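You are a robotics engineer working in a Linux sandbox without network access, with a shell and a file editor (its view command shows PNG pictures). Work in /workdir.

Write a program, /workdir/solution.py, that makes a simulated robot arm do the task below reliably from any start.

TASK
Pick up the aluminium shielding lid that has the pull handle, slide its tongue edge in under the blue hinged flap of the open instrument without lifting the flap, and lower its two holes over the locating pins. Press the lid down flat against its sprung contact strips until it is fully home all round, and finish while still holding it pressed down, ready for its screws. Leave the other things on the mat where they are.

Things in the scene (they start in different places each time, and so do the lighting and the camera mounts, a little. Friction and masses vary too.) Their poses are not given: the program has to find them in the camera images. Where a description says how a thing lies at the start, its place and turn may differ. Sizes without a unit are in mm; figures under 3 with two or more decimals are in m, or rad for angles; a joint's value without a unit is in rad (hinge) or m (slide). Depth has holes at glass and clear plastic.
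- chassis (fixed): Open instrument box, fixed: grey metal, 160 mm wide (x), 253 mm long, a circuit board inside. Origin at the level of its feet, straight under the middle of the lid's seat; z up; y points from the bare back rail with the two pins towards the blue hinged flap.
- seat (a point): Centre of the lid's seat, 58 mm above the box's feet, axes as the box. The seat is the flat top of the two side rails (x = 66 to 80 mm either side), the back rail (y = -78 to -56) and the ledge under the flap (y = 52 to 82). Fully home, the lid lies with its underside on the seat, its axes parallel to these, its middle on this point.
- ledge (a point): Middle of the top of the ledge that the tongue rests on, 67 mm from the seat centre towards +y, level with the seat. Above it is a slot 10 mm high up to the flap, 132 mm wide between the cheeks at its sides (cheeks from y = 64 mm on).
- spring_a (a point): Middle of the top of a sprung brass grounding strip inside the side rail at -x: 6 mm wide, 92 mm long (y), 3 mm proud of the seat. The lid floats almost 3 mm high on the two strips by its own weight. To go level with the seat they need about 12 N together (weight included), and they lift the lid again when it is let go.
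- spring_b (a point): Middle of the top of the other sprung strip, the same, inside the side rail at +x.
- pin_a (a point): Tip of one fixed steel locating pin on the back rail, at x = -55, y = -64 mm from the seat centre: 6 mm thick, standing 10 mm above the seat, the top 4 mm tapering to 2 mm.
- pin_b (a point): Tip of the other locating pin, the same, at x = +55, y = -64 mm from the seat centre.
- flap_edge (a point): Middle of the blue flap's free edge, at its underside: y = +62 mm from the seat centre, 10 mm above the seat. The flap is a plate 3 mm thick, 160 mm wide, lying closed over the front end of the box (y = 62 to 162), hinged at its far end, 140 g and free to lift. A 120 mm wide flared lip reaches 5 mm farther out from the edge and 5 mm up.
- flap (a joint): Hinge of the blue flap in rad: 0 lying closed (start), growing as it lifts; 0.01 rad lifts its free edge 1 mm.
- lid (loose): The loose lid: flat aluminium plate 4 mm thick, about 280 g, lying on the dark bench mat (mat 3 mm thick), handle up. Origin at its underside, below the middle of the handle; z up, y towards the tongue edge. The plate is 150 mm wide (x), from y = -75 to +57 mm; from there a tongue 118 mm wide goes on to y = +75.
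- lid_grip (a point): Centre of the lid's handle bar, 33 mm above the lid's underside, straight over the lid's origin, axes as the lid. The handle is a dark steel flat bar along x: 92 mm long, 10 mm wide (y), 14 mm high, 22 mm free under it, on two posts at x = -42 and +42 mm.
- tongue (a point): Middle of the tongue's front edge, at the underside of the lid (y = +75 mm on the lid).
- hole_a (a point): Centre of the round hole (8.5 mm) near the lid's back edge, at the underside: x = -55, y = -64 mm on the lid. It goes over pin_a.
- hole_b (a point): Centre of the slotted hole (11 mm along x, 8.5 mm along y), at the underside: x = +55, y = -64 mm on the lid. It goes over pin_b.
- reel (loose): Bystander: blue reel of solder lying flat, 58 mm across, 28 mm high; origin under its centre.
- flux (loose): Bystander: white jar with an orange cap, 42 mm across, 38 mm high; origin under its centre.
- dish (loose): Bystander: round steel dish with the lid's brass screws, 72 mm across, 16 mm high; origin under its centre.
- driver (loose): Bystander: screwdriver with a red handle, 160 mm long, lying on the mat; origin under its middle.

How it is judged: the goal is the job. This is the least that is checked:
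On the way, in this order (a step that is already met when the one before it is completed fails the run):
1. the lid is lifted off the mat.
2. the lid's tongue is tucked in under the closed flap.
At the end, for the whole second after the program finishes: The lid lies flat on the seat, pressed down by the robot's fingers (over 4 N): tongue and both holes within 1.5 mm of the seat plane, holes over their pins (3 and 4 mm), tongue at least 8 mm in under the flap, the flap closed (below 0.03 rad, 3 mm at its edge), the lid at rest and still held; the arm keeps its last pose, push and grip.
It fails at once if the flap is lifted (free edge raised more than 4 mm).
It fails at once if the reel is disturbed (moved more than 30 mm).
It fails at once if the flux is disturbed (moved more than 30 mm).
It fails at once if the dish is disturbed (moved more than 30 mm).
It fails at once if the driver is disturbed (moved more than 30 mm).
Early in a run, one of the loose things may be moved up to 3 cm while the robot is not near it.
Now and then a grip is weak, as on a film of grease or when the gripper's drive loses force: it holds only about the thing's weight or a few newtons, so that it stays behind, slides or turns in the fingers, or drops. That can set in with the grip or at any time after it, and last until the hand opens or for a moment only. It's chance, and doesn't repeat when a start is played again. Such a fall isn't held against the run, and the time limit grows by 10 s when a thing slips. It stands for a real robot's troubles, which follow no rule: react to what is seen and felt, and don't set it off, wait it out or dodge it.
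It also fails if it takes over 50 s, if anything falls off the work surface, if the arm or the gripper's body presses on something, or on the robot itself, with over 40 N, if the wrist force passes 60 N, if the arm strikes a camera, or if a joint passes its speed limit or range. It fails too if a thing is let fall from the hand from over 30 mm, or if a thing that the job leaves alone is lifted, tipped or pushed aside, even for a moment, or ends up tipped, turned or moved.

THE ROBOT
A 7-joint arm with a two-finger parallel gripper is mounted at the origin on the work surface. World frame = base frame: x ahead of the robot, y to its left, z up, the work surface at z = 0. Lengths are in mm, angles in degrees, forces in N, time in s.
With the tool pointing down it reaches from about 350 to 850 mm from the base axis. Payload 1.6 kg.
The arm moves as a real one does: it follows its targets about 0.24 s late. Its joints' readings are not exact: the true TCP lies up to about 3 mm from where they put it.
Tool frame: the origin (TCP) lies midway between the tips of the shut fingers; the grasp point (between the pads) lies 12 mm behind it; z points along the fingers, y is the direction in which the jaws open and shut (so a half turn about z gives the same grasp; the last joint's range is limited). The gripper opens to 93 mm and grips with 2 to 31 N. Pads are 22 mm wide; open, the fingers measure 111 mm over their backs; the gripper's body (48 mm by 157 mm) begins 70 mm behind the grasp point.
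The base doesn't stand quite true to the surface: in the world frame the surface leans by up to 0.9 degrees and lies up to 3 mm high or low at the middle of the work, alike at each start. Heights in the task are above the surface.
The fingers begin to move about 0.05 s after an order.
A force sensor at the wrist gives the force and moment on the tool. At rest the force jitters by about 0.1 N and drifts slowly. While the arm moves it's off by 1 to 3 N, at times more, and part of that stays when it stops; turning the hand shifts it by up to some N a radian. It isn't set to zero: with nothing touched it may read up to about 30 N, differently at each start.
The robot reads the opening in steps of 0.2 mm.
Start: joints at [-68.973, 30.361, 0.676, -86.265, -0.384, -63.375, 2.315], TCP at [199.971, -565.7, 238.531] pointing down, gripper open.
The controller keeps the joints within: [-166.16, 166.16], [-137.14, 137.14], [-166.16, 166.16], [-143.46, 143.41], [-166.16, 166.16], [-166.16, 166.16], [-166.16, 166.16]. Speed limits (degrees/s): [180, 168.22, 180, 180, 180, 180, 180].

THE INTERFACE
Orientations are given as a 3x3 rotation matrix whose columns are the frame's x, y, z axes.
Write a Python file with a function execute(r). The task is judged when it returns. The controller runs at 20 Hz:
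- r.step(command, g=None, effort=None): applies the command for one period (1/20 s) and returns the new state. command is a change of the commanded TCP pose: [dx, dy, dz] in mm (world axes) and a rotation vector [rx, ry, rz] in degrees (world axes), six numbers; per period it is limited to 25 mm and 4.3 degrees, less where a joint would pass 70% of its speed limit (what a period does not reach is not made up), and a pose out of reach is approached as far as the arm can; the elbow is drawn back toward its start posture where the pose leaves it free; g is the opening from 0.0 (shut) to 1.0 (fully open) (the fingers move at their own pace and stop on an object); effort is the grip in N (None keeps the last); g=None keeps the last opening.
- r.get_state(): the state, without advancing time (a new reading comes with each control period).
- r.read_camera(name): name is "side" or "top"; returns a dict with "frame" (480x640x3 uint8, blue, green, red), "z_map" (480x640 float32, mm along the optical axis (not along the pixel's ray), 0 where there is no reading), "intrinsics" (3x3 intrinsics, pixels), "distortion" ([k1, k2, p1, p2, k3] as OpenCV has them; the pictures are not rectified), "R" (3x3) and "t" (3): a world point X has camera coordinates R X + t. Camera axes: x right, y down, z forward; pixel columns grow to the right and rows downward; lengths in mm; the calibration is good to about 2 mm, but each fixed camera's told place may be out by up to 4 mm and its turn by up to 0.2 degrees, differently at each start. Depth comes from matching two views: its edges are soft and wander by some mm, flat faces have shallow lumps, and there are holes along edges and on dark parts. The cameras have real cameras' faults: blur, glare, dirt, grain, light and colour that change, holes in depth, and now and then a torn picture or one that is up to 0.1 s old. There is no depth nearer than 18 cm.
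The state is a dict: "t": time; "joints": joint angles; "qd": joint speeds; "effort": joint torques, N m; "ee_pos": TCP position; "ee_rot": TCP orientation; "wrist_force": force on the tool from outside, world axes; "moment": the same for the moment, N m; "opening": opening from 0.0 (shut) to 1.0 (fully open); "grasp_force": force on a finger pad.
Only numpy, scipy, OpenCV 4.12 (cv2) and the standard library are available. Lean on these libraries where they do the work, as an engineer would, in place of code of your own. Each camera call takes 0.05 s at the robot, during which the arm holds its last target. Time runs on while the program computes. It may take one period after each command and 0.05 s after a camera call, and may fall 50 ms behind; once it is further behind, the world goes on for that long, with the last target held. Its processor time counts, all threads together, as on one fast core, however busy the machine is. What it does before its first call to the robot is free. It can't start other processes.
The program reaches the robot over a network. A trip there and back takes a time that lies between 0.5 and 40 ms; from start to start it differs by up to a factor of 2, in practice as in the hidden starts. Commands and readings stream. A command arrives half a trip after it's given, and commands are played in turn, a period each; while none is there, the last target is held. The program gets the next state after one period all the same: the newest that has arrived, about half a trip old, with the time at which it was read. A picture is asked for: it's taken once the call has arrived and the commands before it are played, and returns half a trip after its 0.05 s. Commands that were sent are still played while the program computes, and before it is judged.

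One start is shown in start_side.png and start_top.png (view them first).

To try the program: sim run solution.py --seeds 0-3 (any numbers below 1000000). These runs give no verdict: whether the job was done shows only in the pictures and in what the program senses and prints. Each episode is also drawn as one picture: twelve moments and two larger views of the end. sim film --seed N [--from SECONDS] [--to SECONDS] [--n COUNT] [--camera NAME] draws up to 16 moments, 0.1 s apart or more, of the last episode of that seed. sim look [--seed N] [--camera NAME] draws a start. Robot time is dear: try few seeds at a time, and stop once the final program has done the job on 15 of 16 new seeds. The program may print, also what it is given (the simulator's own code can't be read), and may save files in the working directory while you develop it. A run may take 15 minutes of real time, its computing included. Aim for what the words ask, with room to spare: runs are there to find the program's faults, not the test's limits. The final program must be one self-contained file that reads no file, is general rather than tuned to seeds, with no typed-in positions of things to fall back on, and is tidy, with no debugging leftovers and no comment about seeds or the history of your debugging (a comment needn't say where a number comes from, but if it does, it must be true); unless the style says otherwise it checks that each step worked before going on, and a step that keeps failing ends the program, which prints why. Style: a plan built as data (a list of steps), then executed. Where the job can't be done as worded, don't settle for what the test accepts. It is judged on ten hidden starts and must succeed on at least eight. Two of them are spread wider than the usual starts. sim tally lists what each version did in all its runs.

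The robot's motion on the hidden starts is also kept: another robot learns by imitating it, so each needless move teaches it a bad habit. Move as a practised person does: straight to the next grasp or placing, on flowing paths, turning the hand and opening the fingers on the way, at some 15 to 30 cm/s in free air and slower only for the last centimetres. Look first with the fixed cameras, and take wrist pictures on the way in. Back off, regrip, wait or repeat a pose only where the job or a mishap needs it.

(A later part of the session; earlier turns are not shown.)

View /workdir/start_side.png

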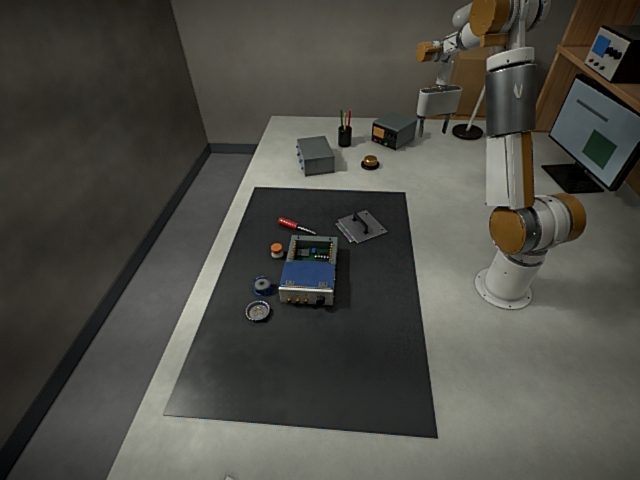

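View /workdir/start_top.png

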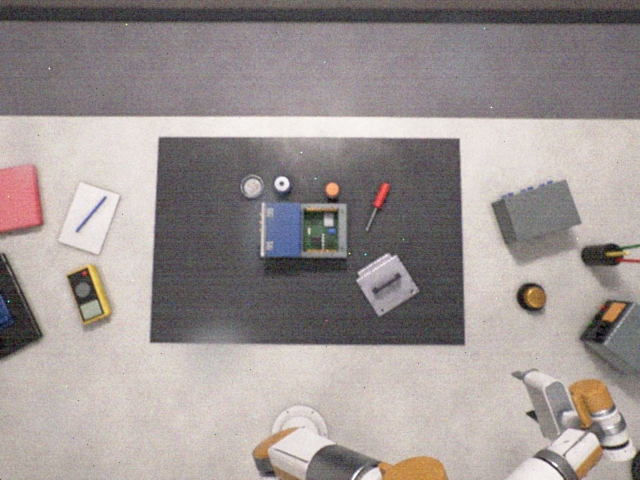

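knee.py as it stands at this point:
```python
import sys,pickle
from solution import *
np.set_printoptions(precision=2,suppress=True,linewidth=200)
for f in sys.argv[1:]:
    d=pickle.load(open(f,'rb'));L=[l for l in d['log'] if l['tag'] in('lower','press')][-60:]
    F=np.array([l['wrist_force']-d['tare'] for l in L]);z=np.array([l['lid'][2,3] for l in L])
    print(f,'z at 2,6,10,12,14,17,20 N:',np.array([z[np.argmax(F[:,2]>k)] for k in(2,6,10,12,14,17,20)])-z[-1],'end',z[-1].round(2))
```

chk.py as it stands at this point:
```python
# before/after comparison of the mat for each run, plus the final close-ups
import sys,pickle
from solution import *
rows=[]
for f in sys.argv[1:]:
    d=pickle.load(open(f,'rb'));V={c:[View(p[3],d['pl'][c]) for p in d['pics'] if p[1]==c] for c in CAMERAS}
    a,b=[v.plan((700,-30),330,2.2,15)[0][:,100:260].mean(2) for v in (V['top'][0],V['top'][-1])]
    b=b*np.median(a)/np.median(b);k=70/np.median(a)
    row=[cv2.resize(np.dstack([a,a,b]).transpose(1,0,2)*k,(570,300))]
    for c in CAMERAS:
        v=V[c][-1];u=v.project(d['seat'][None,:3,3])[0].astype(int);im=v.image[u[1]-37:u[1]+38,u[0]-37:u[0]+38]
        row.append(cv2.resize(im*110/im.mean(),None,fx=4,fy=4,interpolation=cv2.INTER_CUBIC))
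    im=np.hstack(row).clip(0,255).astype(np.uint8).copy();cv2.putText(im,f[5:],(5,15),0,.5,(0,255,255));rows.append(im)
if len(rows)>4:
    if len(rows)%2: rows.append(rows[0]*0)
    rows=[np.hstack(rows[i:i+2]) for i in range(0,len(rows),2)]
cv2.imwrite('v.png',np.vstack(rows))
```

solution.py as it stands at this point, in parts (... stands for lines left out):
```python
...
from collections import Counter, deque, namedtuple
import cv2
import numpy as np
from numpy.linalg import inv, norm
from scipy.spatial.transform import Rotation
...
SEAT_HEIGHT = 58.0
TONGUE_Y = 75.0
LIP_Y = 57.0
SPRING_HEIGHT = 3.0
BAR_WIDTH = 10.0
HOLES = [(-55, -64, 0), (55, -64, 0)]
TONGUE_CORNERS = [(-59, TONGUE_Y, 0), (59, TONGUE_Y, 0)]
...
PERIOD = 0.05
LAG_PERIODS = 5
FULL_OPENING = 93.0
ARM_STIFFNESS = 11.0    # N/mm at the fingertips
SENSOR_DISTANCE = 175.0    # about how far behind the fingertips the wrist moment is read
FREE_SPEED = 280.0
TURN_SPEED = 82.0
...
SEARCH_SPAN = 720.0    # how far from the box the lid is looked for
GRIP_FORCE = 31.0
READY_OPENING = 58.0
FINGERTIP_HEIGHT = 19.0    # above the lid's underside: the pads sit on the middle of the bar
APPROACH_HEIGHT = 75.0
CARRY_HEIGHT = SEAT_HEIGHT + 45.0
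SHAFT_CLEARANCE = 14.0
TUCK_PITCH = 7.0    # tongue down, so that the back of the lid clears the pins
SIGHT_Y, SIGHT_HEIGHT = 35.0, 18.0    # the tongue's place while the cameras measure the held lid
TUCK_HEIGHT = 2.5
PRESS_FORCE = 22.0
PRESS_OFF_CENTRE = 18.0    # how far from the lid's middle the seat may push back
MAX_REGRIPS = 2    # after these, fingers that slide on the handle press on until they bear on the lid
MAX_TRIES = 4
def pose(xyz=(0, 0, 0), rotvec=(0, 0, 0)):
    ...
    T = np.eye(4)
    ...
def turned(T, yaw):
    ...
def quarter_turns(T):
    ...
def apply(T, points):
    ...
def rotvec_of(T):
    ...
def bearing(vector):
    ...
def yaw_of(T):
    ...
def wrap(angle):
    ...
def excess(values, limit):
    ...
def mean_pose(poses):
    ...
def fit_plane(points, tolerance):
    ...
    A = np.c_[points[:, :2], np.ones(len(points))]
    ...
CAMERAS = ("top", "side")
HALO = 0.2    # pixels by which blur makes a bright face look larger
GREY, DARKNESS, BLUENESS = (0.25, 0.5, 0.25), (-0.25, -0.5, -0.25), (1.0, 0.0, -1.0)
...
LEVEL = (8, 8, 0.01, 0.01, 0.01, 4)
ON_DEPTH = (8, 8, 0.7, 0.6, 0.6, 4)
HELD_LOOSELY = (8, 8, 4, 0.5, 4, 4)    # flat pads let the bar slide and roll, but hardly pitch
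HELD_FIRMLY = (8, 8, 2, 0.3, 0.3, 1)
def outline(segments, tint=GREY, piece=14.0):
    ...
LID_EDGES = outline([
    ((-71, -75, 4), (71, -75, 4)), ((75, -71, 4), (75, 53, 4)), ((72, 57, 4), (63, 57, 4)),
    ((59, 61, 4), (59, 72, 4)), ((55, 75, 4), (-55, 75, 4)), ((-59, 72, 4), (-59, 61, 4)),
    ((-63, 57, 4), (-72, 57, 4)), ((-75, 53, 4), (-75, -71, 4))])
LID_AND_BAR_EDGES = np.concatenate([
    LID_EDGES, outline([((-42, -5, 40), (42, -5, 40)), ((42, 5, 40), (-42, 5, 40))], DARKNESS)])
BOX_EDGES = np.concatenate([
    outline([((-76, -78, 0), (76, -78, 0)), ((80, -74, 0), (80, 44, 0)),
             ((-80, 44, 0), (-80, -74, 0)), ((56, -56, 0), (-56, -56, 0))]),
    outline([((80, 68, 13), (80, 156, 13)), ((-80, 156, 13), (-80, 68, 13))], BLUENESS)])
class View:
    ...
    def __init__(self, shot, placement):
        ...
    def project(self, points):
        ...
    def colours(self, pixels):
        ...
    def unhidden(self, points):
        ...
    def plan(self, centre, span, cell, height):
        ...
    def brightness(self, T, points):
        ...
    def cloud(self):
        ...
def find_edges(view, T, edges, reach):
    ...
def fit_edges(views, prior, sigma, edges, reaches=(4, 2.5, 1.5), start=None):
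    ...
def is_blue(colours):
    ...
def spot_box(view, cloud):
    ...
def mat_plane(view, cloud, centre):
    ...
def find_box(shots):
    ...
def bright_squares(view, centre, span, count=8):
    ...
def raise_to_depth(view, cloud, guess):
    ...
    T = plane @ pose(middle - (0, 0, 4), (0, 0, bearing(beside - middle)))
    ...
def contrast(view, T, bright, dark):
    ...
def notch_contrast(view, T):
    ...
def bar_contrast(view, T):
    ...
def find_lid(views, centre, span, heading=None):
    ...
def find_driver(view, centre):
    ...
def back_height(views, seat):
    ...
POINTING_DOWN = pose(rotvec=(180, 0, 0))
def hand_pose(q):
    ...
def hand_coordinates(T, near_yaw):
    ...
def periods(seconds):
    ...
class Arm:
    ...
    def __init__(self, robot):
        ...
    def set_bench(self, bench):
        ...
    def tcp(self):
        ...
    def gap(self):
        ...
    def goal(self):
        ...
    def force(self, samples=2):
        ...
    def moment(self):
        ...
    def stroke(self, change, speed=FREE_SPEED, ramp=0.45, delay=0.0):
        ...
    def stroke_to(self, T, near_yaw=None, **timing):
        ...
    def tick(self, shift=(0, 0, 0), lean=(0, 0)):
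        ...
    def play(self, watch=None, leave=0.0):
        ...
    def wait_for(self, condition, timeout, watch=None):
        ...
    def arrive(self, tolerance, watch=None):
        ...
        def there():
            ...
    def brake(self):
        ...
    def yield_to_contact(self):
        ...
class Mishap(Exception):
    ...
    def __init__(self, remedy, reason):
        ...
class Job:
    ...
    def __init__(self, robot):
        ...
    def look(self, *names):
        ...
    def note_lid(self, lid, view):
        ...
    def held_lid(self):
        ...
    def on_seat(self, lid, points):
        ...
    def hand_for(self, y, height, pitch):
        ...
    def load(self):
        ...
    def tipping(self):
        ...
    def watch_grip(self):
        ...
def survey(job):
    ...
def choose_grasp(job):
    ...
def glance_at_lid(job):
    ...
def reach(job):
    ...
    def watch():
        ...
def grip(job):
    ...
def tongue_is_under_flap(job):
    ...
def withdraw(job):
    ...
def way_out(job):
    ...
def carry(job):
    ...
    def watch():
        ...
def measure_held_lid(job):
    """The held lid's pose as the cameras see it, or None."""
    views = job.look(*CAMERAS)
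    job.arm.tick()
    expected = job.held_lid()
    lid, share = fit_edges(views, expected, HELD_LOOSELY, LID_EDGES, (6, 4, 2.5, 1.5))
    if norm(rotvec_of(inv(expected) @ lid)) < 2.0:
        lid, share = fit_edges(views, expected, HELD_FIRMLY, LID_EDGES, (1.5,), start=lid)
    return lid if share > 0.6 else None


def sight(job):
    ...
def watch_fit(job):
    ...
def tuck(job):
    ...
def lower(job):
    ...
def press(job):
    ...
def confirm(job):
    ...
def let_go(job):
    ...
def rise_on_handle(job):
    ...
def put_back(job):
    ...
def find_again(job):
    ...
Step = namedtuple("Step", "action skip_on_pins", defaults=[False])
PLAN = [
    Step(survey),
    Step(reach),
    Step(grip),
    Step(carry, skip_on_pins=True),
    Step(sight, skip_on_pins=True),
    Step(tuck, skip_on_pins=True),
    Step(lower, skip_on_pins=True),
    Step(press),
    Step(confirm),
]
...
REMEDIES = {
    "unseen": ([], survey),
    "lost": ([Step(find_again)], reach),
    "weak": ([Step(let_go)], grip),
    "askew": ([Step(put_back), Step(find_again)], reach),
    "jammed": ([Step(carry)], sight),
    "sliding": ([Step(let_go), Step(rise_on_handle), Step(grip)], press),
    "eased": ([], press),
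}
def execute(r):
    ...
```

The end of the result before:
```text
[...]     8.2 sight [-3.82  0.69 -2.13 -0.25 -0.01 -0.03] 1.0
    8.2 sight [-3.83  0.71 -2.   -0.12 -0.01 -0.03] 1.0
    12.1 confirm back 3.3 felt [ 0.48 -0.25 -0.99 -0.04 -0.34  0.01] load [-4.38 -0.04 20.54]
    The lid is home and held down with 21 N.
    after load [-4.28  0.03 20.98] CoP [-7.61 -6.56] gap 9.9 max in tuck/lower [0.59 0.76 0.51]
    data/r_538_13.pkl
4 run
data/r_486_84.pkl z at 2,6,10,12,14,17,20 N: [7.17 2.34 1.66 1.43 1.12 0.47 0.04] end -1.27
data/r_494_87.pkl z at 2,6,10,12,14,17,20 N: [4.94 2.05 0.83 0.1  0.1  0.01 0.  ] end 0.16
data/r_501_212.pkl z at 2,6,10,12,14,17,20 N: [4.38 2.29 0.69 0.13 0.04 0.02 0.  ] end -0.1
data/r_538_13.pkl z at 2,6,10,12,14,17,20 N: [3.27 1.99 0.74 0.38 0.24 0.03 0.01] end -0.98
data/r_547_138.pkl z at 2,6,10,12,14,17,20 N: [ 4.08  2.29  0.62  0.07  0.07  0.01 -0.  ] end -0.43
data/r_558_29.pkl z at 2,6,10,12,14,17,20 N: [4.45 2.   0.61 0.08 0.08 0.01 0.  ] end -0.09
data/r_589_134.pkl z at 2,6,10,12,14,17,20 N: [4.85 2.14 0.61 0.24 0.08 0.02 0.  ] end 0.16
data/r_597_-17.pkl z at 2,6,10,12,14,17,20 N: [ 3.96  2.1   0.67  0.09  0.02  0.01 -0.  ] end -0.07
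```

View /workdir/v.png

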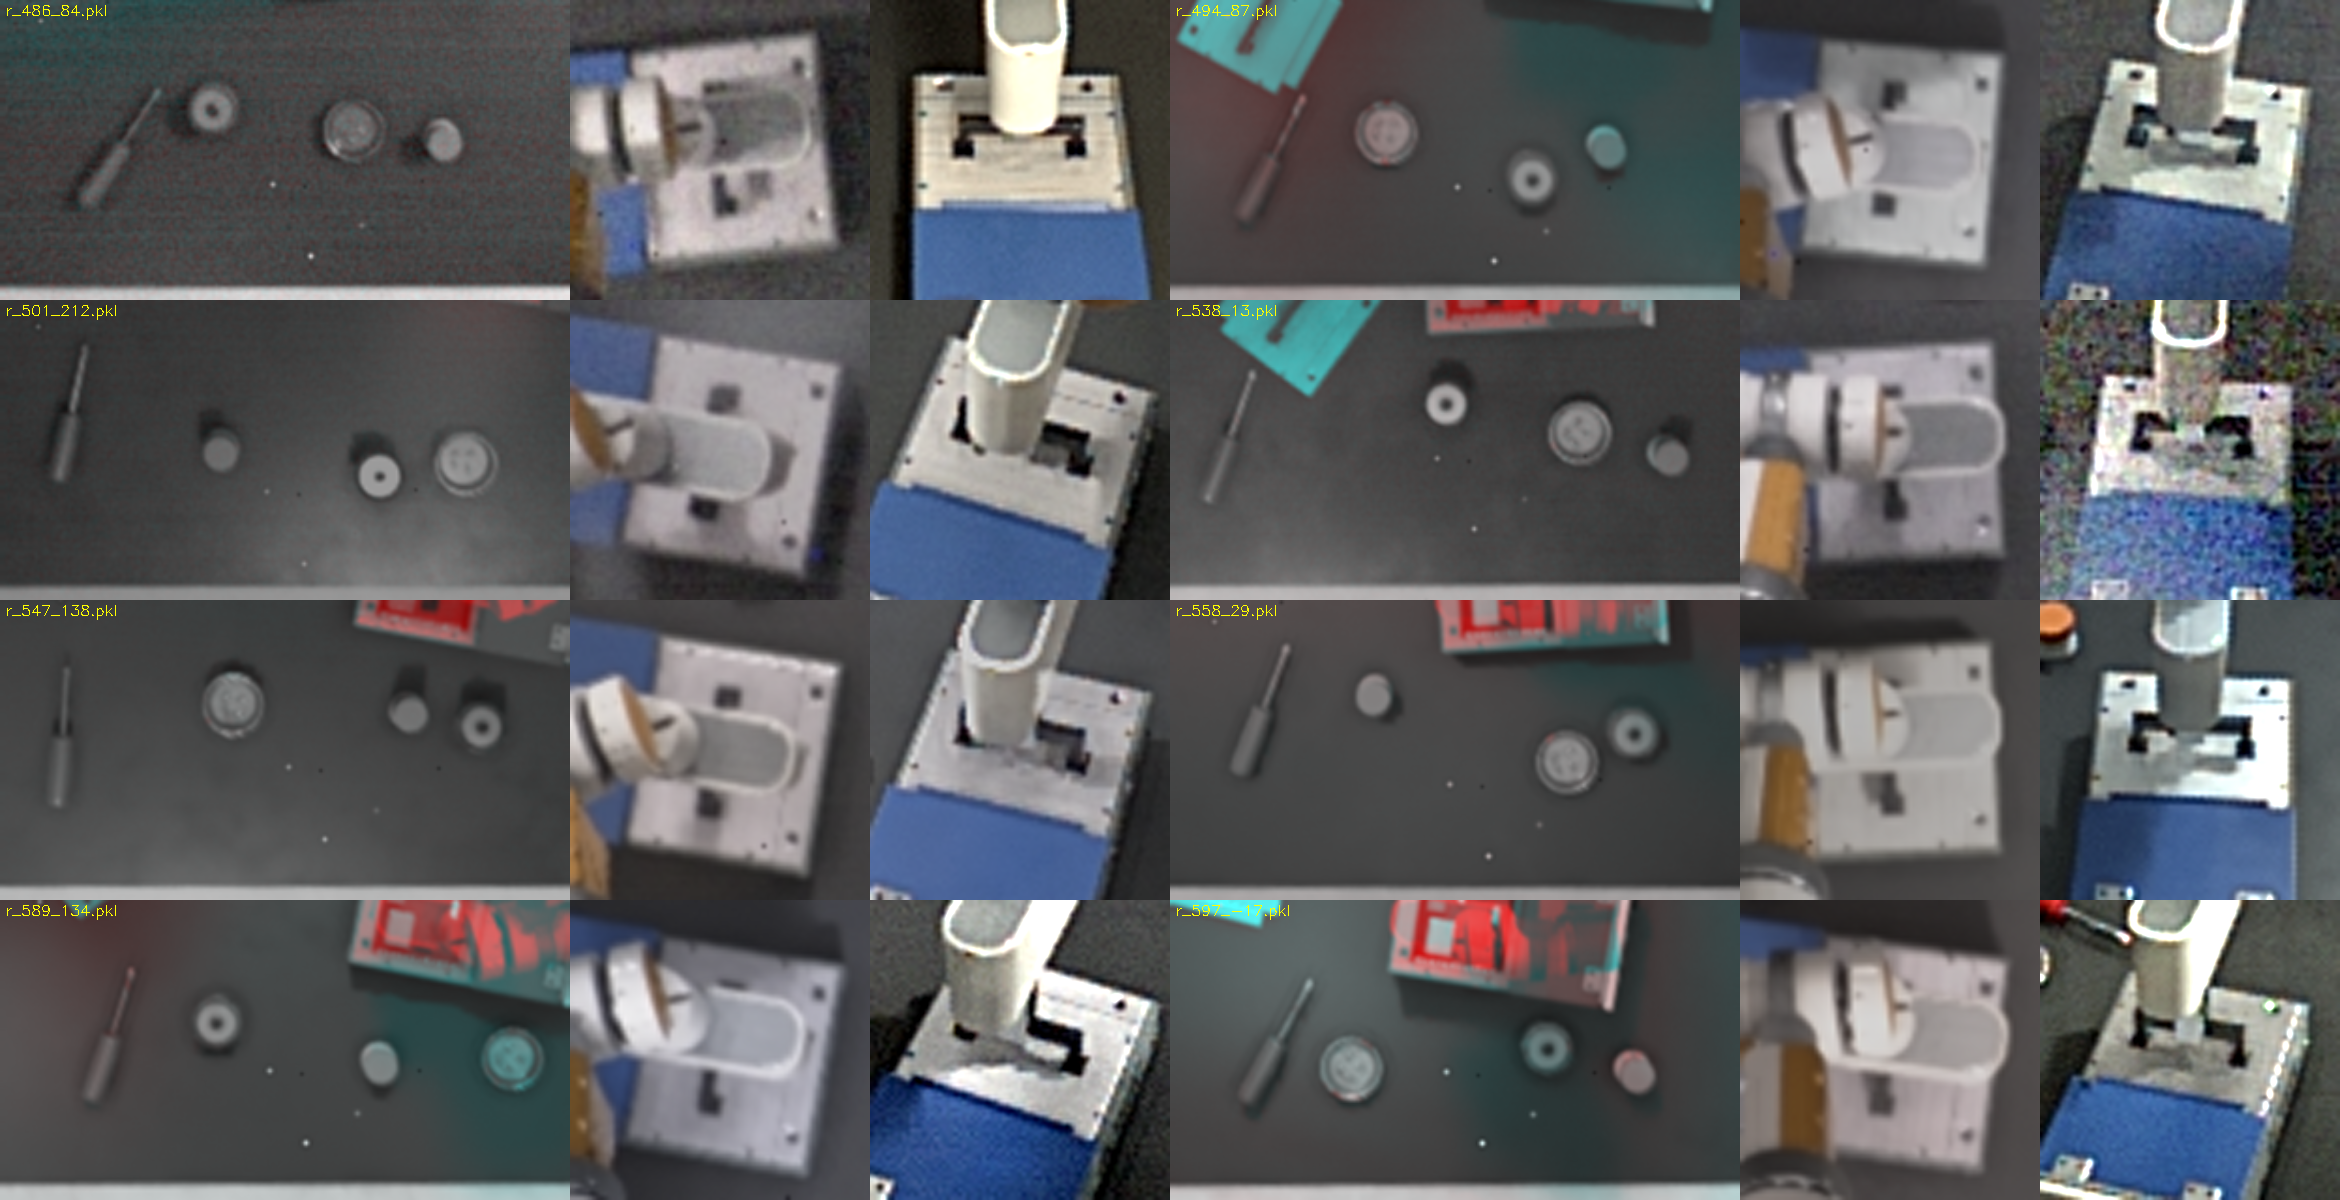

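```bash
cd /workdir; cp solution.py v2.py; python3 - <<'E'
s=open('solution.py').read()
i=s.index("    if norm(rotvec_of(inv(expected) @ lid)) < 2.0:");j=s.index("    return lid if share > 0.6")
s=s[:i]+'''    # A roll of a degree or two is more likely the pictures' error than a slip, so only a larger one counts in full.
    unslipped = job.arm.tcp @ inv(job.grasp)
    roll = rotvec_of(inv(unslipped) @ lid)[1]
    likely = unslipped @ pose(rotvec=(0, roll * np.clip((abs(roll) - 1.2) / 3, 0, 1), 0))
    likely[:3, 3] = expected[:3, 3]
    lid, share = fit_edges(views, likely, HELD_FIRMLY, LID_EDGES, (1.5,), start=lid)
'''+s[j:]
s=s.replace("lid, share = fit_edges(views, expected, HELD_LOOSELY","lid, _ = fit_edges(views, expected, HELD_LOOSELY")
open('solution.py','w').write(s)
E
cat > a9.py <<'E'
import sys,pickle,types
from solution import *
np.set_printoptions(precision=2,suppress=True,linewidth=200)
for f in sys.argv[1:]:
    d=pickle.load(open(f,'rb'));L=d['log'];seat=d['seat'];t=np.r_[0,[l['t'] for l in L]]
    gaps=[(L[k]['tag'],round(g,2)) for k,g in enumerate(np.diff(t)) if g>.13]
    j=[k for k,l in enumerate(L) if l['tag']=='carry'][-1]
    V=[View(p[3],d['pl'][p[1]]) for p in d['pics'] if p[0]=='sight'][:2]
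    exp=seat@L[j]['lid'];o=[]
    for true_roll in(0,6,-10):
        e=exp@pose((0,0,33))@pose(rotvec=(0,-true_roll,0))@pose((0,0,-33))
        job=types.SimpleNamespace(look=lambda *a:V,arm=types.SimpleNamespace(tick=lambda:0,tcp=e),grasp=np.eye(4),held_lid=lambda:e)
        T=measure_held_lid(job);D=inv(exp)@T;o.append(np.r_[D[:3,3],rotvec_of(D)[1]])
    print(f[5:],*o,gaps)
E
python3 a9.py data/r_*
```

```text
r_486_84.pkl [-4.1   3.67 -2.09 -1.03] [-4.15  3.87 -3.02 -3.55] [-4.11  3.72 -2.13 -1.65] [('reach', np.float64(1.52)), ('sight', np.float64(0.17)), ('sight', np.float64(0.18)), ('confirm', np.float64(0.18))]
r_494_87.pkl [ 0.01  0.71 -1.86 -0.04] [-0.01  0.69 -1.82 -0.27] [-0.    0.74 -1.82 -0.07] [('reach', np.float64(0.25)), ('sight', np.float64(0.17)), ('confirm', np.float64(0.18))]
r_501_212.pkl [ 0.49 -3.03 -2.4   0.11] [ 0.5  -3.01 -2.45  0.4 ] [ 0.5  -2.97 -2.49  0.76] [('reach', np.float64(0.36)), ('sight', np.float64(0.17)), ('confirm', np.float64(0.17))]
r_538_13.pkl [-4.43  0.29 -2.89 -0.01] [-4.44  0.29 -2.83 -0.09] [-4.43  0.28 -2.9   0.21] [('reach', np.float64(0.28)), ('sight', np.float64(0.18)), ('confirm', np.float64(0.18))]
r_547_138.pkl [ 0.57  2.98 -0.33 -0.09] [ 0.55  2.89 -0.21 -0.68] [ 0.55  2.94 -0.22 -0.41] [('reach', np.float64(0.47)), ('sight', np.float64(0.17)), ('confirm', np.float64(0.18))]
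r_558_29.pkl [-0.54  1.2  -0.95  0.06] [-0.54  1.2  -0.94  0.21] [-0.53  1.18 -0.92  0.58] [('reach', np.float64(0.52)), ('sight', np.float64(0.18)), ('confirm', np.float64(0.18))]
r_589_134.pkl [-7.1  -2.04 -2.05  0.07] [-7.11 -2.04 -2.09  0.25] [-7.1  -2.05 -2.17  0.43] [('reach', np.float64(0.29)), ('sight', np.float64(0.17)), ('confirm', np.float64(0.17))]
r_597_-17.pkl [-2.19  1.28 -0.89 -0.1 ] [-2.22  1.24 -0.79 -0.58] [-2.22  1.28 -0.79 -0.29] [('reach', np.float64(0.69)), ('sight', np.float64(0.18)), ('confirm', np.float64(0.18))]
```

```bash
cd /workdir; awk 'length>120{print FNR}' solution.py; md5sum solution.py; rm -f data/r_*; cat solution.py dev_tail.py > dev.py; for r in 300-303 304-307; do sim run dev.py --seeds $r | grep -v -e drawn -e 'is home'; done; python3 knee.py data/r_*; python3 chk.py data/r_*
```

View /workdir/v.png

```text
54cf080e752a75774b448e8e73a74d9d  solution.py
seed 300: ran (12.5 s, 0.15 s of it while the program computed)
  peaks (forces smoothed over 0.04 s; joint_speed as a share of its limit): {'wrist_N': 18.94, 'joint_speed': 0.34}
  printed:
    box [513.49 170.18] -9 lid [ 442.65 -292.1 ] -130 shares [1.  1.  0.8 1. ]
    3.0 reach moved [ -3.74 -13.53  -0.2 ] [0.97] J7 90 slide [0. 0.]
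    6.6 sight [-4.32 -2.77 -0.86 -0.31  0.37 -0.29] 1.0
    6.6 sight [-4.33 -2.75 -0.75 -0.19  0.08 -0.28] 1.0
    10.2 confirm back 2.8 felt [ 0.58  0.12  0.71  0.07 -0.15 -0.  ] load [-4.17 -0.08 21.4 ]
    after load [-3.91 -0.2  21.24] CoP [-9.25 -5.18] gap 9.9 max in tuck/lower [0.99 0.54 3.35]
    data/r_513_170.pkl
seed 301: ran (12.74 s, 0.12 s of it while the program computed)
  peaks (forces smoothed over 0.04 s; joint_speed as a share of its limit): {'wrist_N': 19.26, 'joint_speed': 0.21}
  printed:
    box [597.88  81.43] 15 lid [ 554.61 -193.58] -67 shares [1.   0.74 0.9  1.  ]
    3.5 reach moved [ -1.41 -19.97  -0.29] [0.47 1.  ] J7 50 slide [-0.  0.]
    6.5 sight [-2.22 -2.92 -0.75 -0.52 -0.36 -0.32] 0.91
    6.5 sight [-2.24 -2.82 -1.16 -0.18 -0.   -0.27] 0.88
    10.4 confirm back 3.4 felt [ 1.75 -0.55  0.52 -0.09 -0.25 -0.01] load [-3.7   0.99 20.6 ]
    after load [-3.91  0.73 21.15] CoP [-8.94 -7.44] gap 9.9 max in tuck/lower [0.56 0.66 2.63]
    data/r_598_81.pkl
seed 302: ran (13.03 s, 0.11 s of it while the program computed)
  peaks (forces smoothed over 0.04 s; joint_speed as a share of its limit): {'wrist_N': 20.27, 'joint_speed': 0.51}
  printed:
    box [603.61 -18.08] 2 lid [ 521.87 -304.17] 79 shares [0.98 0.96 0.97 0.97]
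    3.3 reach moved [-24.98  15.43  -0.31] [0.97] J7 -92 slide [-0. -0.]
    6.8 sight [ 2.5  -1.96 -3.39 -0.06  0.14 -0.24] 0.97
    6.8 sight [ 2.46 -1.93 -3.13 -0.02  0.01 -0.22] 0.97
    6.8 sight [ 0.16  0.12 -0.08 -0.   -0.07  0.07] 0.92
    6.8 sight [ 0.15  0.11 -0.06 -0.01 -0.01 -0.15] 0.92
    10.7 confirm back 4.0 felt [ 0.73 -0.2  -1.42 -0.03 -0.1   0.01] load [-4.13  0.5  22.03]
    after load [-3.91  0.41 21.88] CoP [-4.14  1.21] gap 9.9 max in tuck/lower [0.89 0.81 0.89]
    data/r_604_-18.pkl
seed 303: ran (12.93 s, 0.13 s of it while the program computed)
  peaks (forces smoothed over 0.04 s; joint_speed as a share of its limit): {'wrist_N': 19.08, 'joint_speed': 0.19}
  printed:
    box [541.1  117.54] -8 lid [ 572.25 -303.96] -20 shares [1.  1.  0.9 1. ]
    3.3 reach moved [0.4  1.   0.47] [1.] J7 1 slide [-0.  0.]
    6.7 sight [ 0.87  0.44 -2.16 -0.17  0.94 -0.55] 0.99
    6.7 sight [ 0.85  0.49 -1.98 -0.12  0.15 -0.51] 0.99
    10.6 confirm back 5.5 felt [ 0.8   0.33 -1.16 -0.07 -0.17  0.  ] load [-3.02  1.68 21.66]
    after load [-2.98  1.66 21.76] CoP [-9.02 10.21] gap 9.9 max in tuck/lower [0.75 0.73 0.89]
    data/r_541_118.pkl
4 run
seed 304: ran (12.89 s, 0.09 s of it while the program computed)
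  peaks (forces smoothed over 0.04 s; joint_speed as a share of its limit): {'wrist_N': 19.64, 'joint_speed': 0.47}
  printed:
    box [482.36 159.97] 4 lid [ 382.84 -401.52] -177 shares [1.  1.  0.8 1. ]
    2.8 reach moved [1.48 1.95 0.01] [1.] J7 118 slide [0. 0.]
    7.1 sight [-3.49 -2.54 -1.29 -0.31  0.08 -0.21] 0.91
    7.1 sight [-3.5  -2.54 -1.28 -0.19  0.01 -0.2 ] 0.91
    10.6 confirm back 3.8 felt [ 0.46 -0.39  0.23 -0.09 -0.12 -0.02] load [-3.85 -0.54 21.76]
    after load [-3.7  -0.73 21.53] CoP [-9.88 -6.97] gap 9.9 max in tuck/lower [0.86 0.86 1.5 ]
    data/r_482_160.pkl
seed 305: ran (18.89 s, 0.17 s of it while the program computed)
  peaks (forces smoothed over 0.04 s; joint_speed as a share of its limit): {'wrist_N': 21.29, 'joint_speed': 0.5}
  printed:
    box [494.81  95.81] 1 lid [ 524.9  -212.99] 77 shares [0.83 0.57 1.   1.  ]
    3.4 reach moved [-15.45 -25.19   0.29] [0.42 1.  ] J7 -81 slide [-0. -0.]
    6.9 sight [ 0.03 -0.13  4.31 -0.61  0.32 -0.23] 0.93
    6.9 sight [ 0.02 -0.06  3.94 -0.3  -0.02 -0.25] 0.91
    6.9 sight [ 0.08 -0.07  0.75 -0.48  0.83  0.06] 0.91
    6.9 sight [ 0.06  0.07  0.41 -0.28  0.02 -0.22] 0.9
    10.7 s, press: the fingers slide down the handle
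    13.5 s, press: the fingers slide down the handle
    16.6 confirm back 3.3 felt [ 0.62  0.03 -0.25 -0.1  -0.08 -0.03] load [-4.79  1.65 22.25]
    after load [-4.95  2.49 23.24] CoP [-8.8   0.86] gap 9.9 max in tuck/lower [0.54 1.54 6.72]
    data/r_495_96.pkl
seed 306: ran (12.67 s, 0.22 s of it while the program computed)
  peaks (forces smoothed over 0.04 s; joint_speed as a share of its limit): {'wrist_N': 19.46, 'joint_speed': 0.26}
  printed:
    box [566.26  59.13] 12 lid [ 510.54 -384.24] 41 shares [0.98 1.   1.   1.  ]
    3.0 reach moved [0.19 0.72 0.06] [0.97] J7 -63 slide [-0. -0.]
    6.4 sight [-0.93 -0.91 -1.99 -0.2   0.97 -0.32] 0.91
    6.4 sight [-0.95 -0.87 -2.05 -0.03  0.18 -0.29] 0.93
    10.4 confirm back 3.7 felt [ 0.4  -0.19 -0.97  0.01 -0.1   0.01] load [-3.79  0.56 21.1 ]
    after load [-4.1   0.49 21.64] CoP [-5.75 -0.35] gap 9.9 max in tuck/lower [0.98 0.77 0.79]
    data/r_566_59.pkl
seed 307: ran (12.25 s, 0.26 s of it while the program computed)
  peaks (forces smoothed over 0.04 s; joint_speed as a share of its limit): {'wrist_N': 19.41, 'joint_speed': 0.31}
  printed:
    box [566.62  24.03] 14 lid [ 390.2  -305.53] -118 shares [1.   0.62 0.8  1.  ]
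    2.9 reach moved [ 0.4  -0.28  0.33] [0.97] J7 73 slide [0. 0.]
    6.6 sight [ 5.71  2.53  1.74 -0.1   0.21 -0.61] 0.86
    6.6 sight [ 5.66  2.52  1.65 -0.04  0.05 -0.54] 0.85
    9.9 confirm back 4.2 felt [ 0.69 -0.54  1.22 -0.35 -0.05 -0.02] load [-4.55  1.84 20.95]
    after load [-4.62  1.7  21.31] CoP [-8.94  6.5 ] gap 9.9 max in tuck/lower [1.2  0.54 4.29]
    data/r_567_24.pkl
4 run
data/r_482_160.pkl z at 2,6,10,12,14,17,20 N: [4.1  1.92 0.58 0.13 0.03 0.01 0.  ] end 0.22
data/r_495_96.pkl z at 2,6,10,12,14,17,20 N: [1.49 2.13 0.68 0.16 0.05 0.02 0.01] end -0.25
data/r_513_170.pkl z at 2,6,10,12,14,17,20 N: [5.01 2.35 0.7  0.06 0.06 0.01 0.  ] end 0.71
data/r_541_118.pkl z at 2,6,10,12,14,17,20 N: [3.38 2.17 0.65 0.21 0.08 0.01 0.  ] end -1.16
data/r_566_59.pkl z at 2,6,10,12,14,17,20 N: [3.47 2.18 0.77 0.21 0.09 0.01 0.  ] end -0.97
data/r_567_24.pkl z at 2,6,10,12,14,17,20 N: [ 5.17  2.21  0.63  0.12  0.02  0.   -0.  ] end 1.22
data/r_598_81.pkl z at 2,6,10,12,14,17,20 N: [4.61 2.14 0.59 0.22 0.05 0.01 0.  ] end 0.52
data/r_604_-18.pkl z at 2,6,10,12,14,17,20 N: [3.5  2.01 0.71 0.14 0.05 0.03 0.02] end -1.42
```

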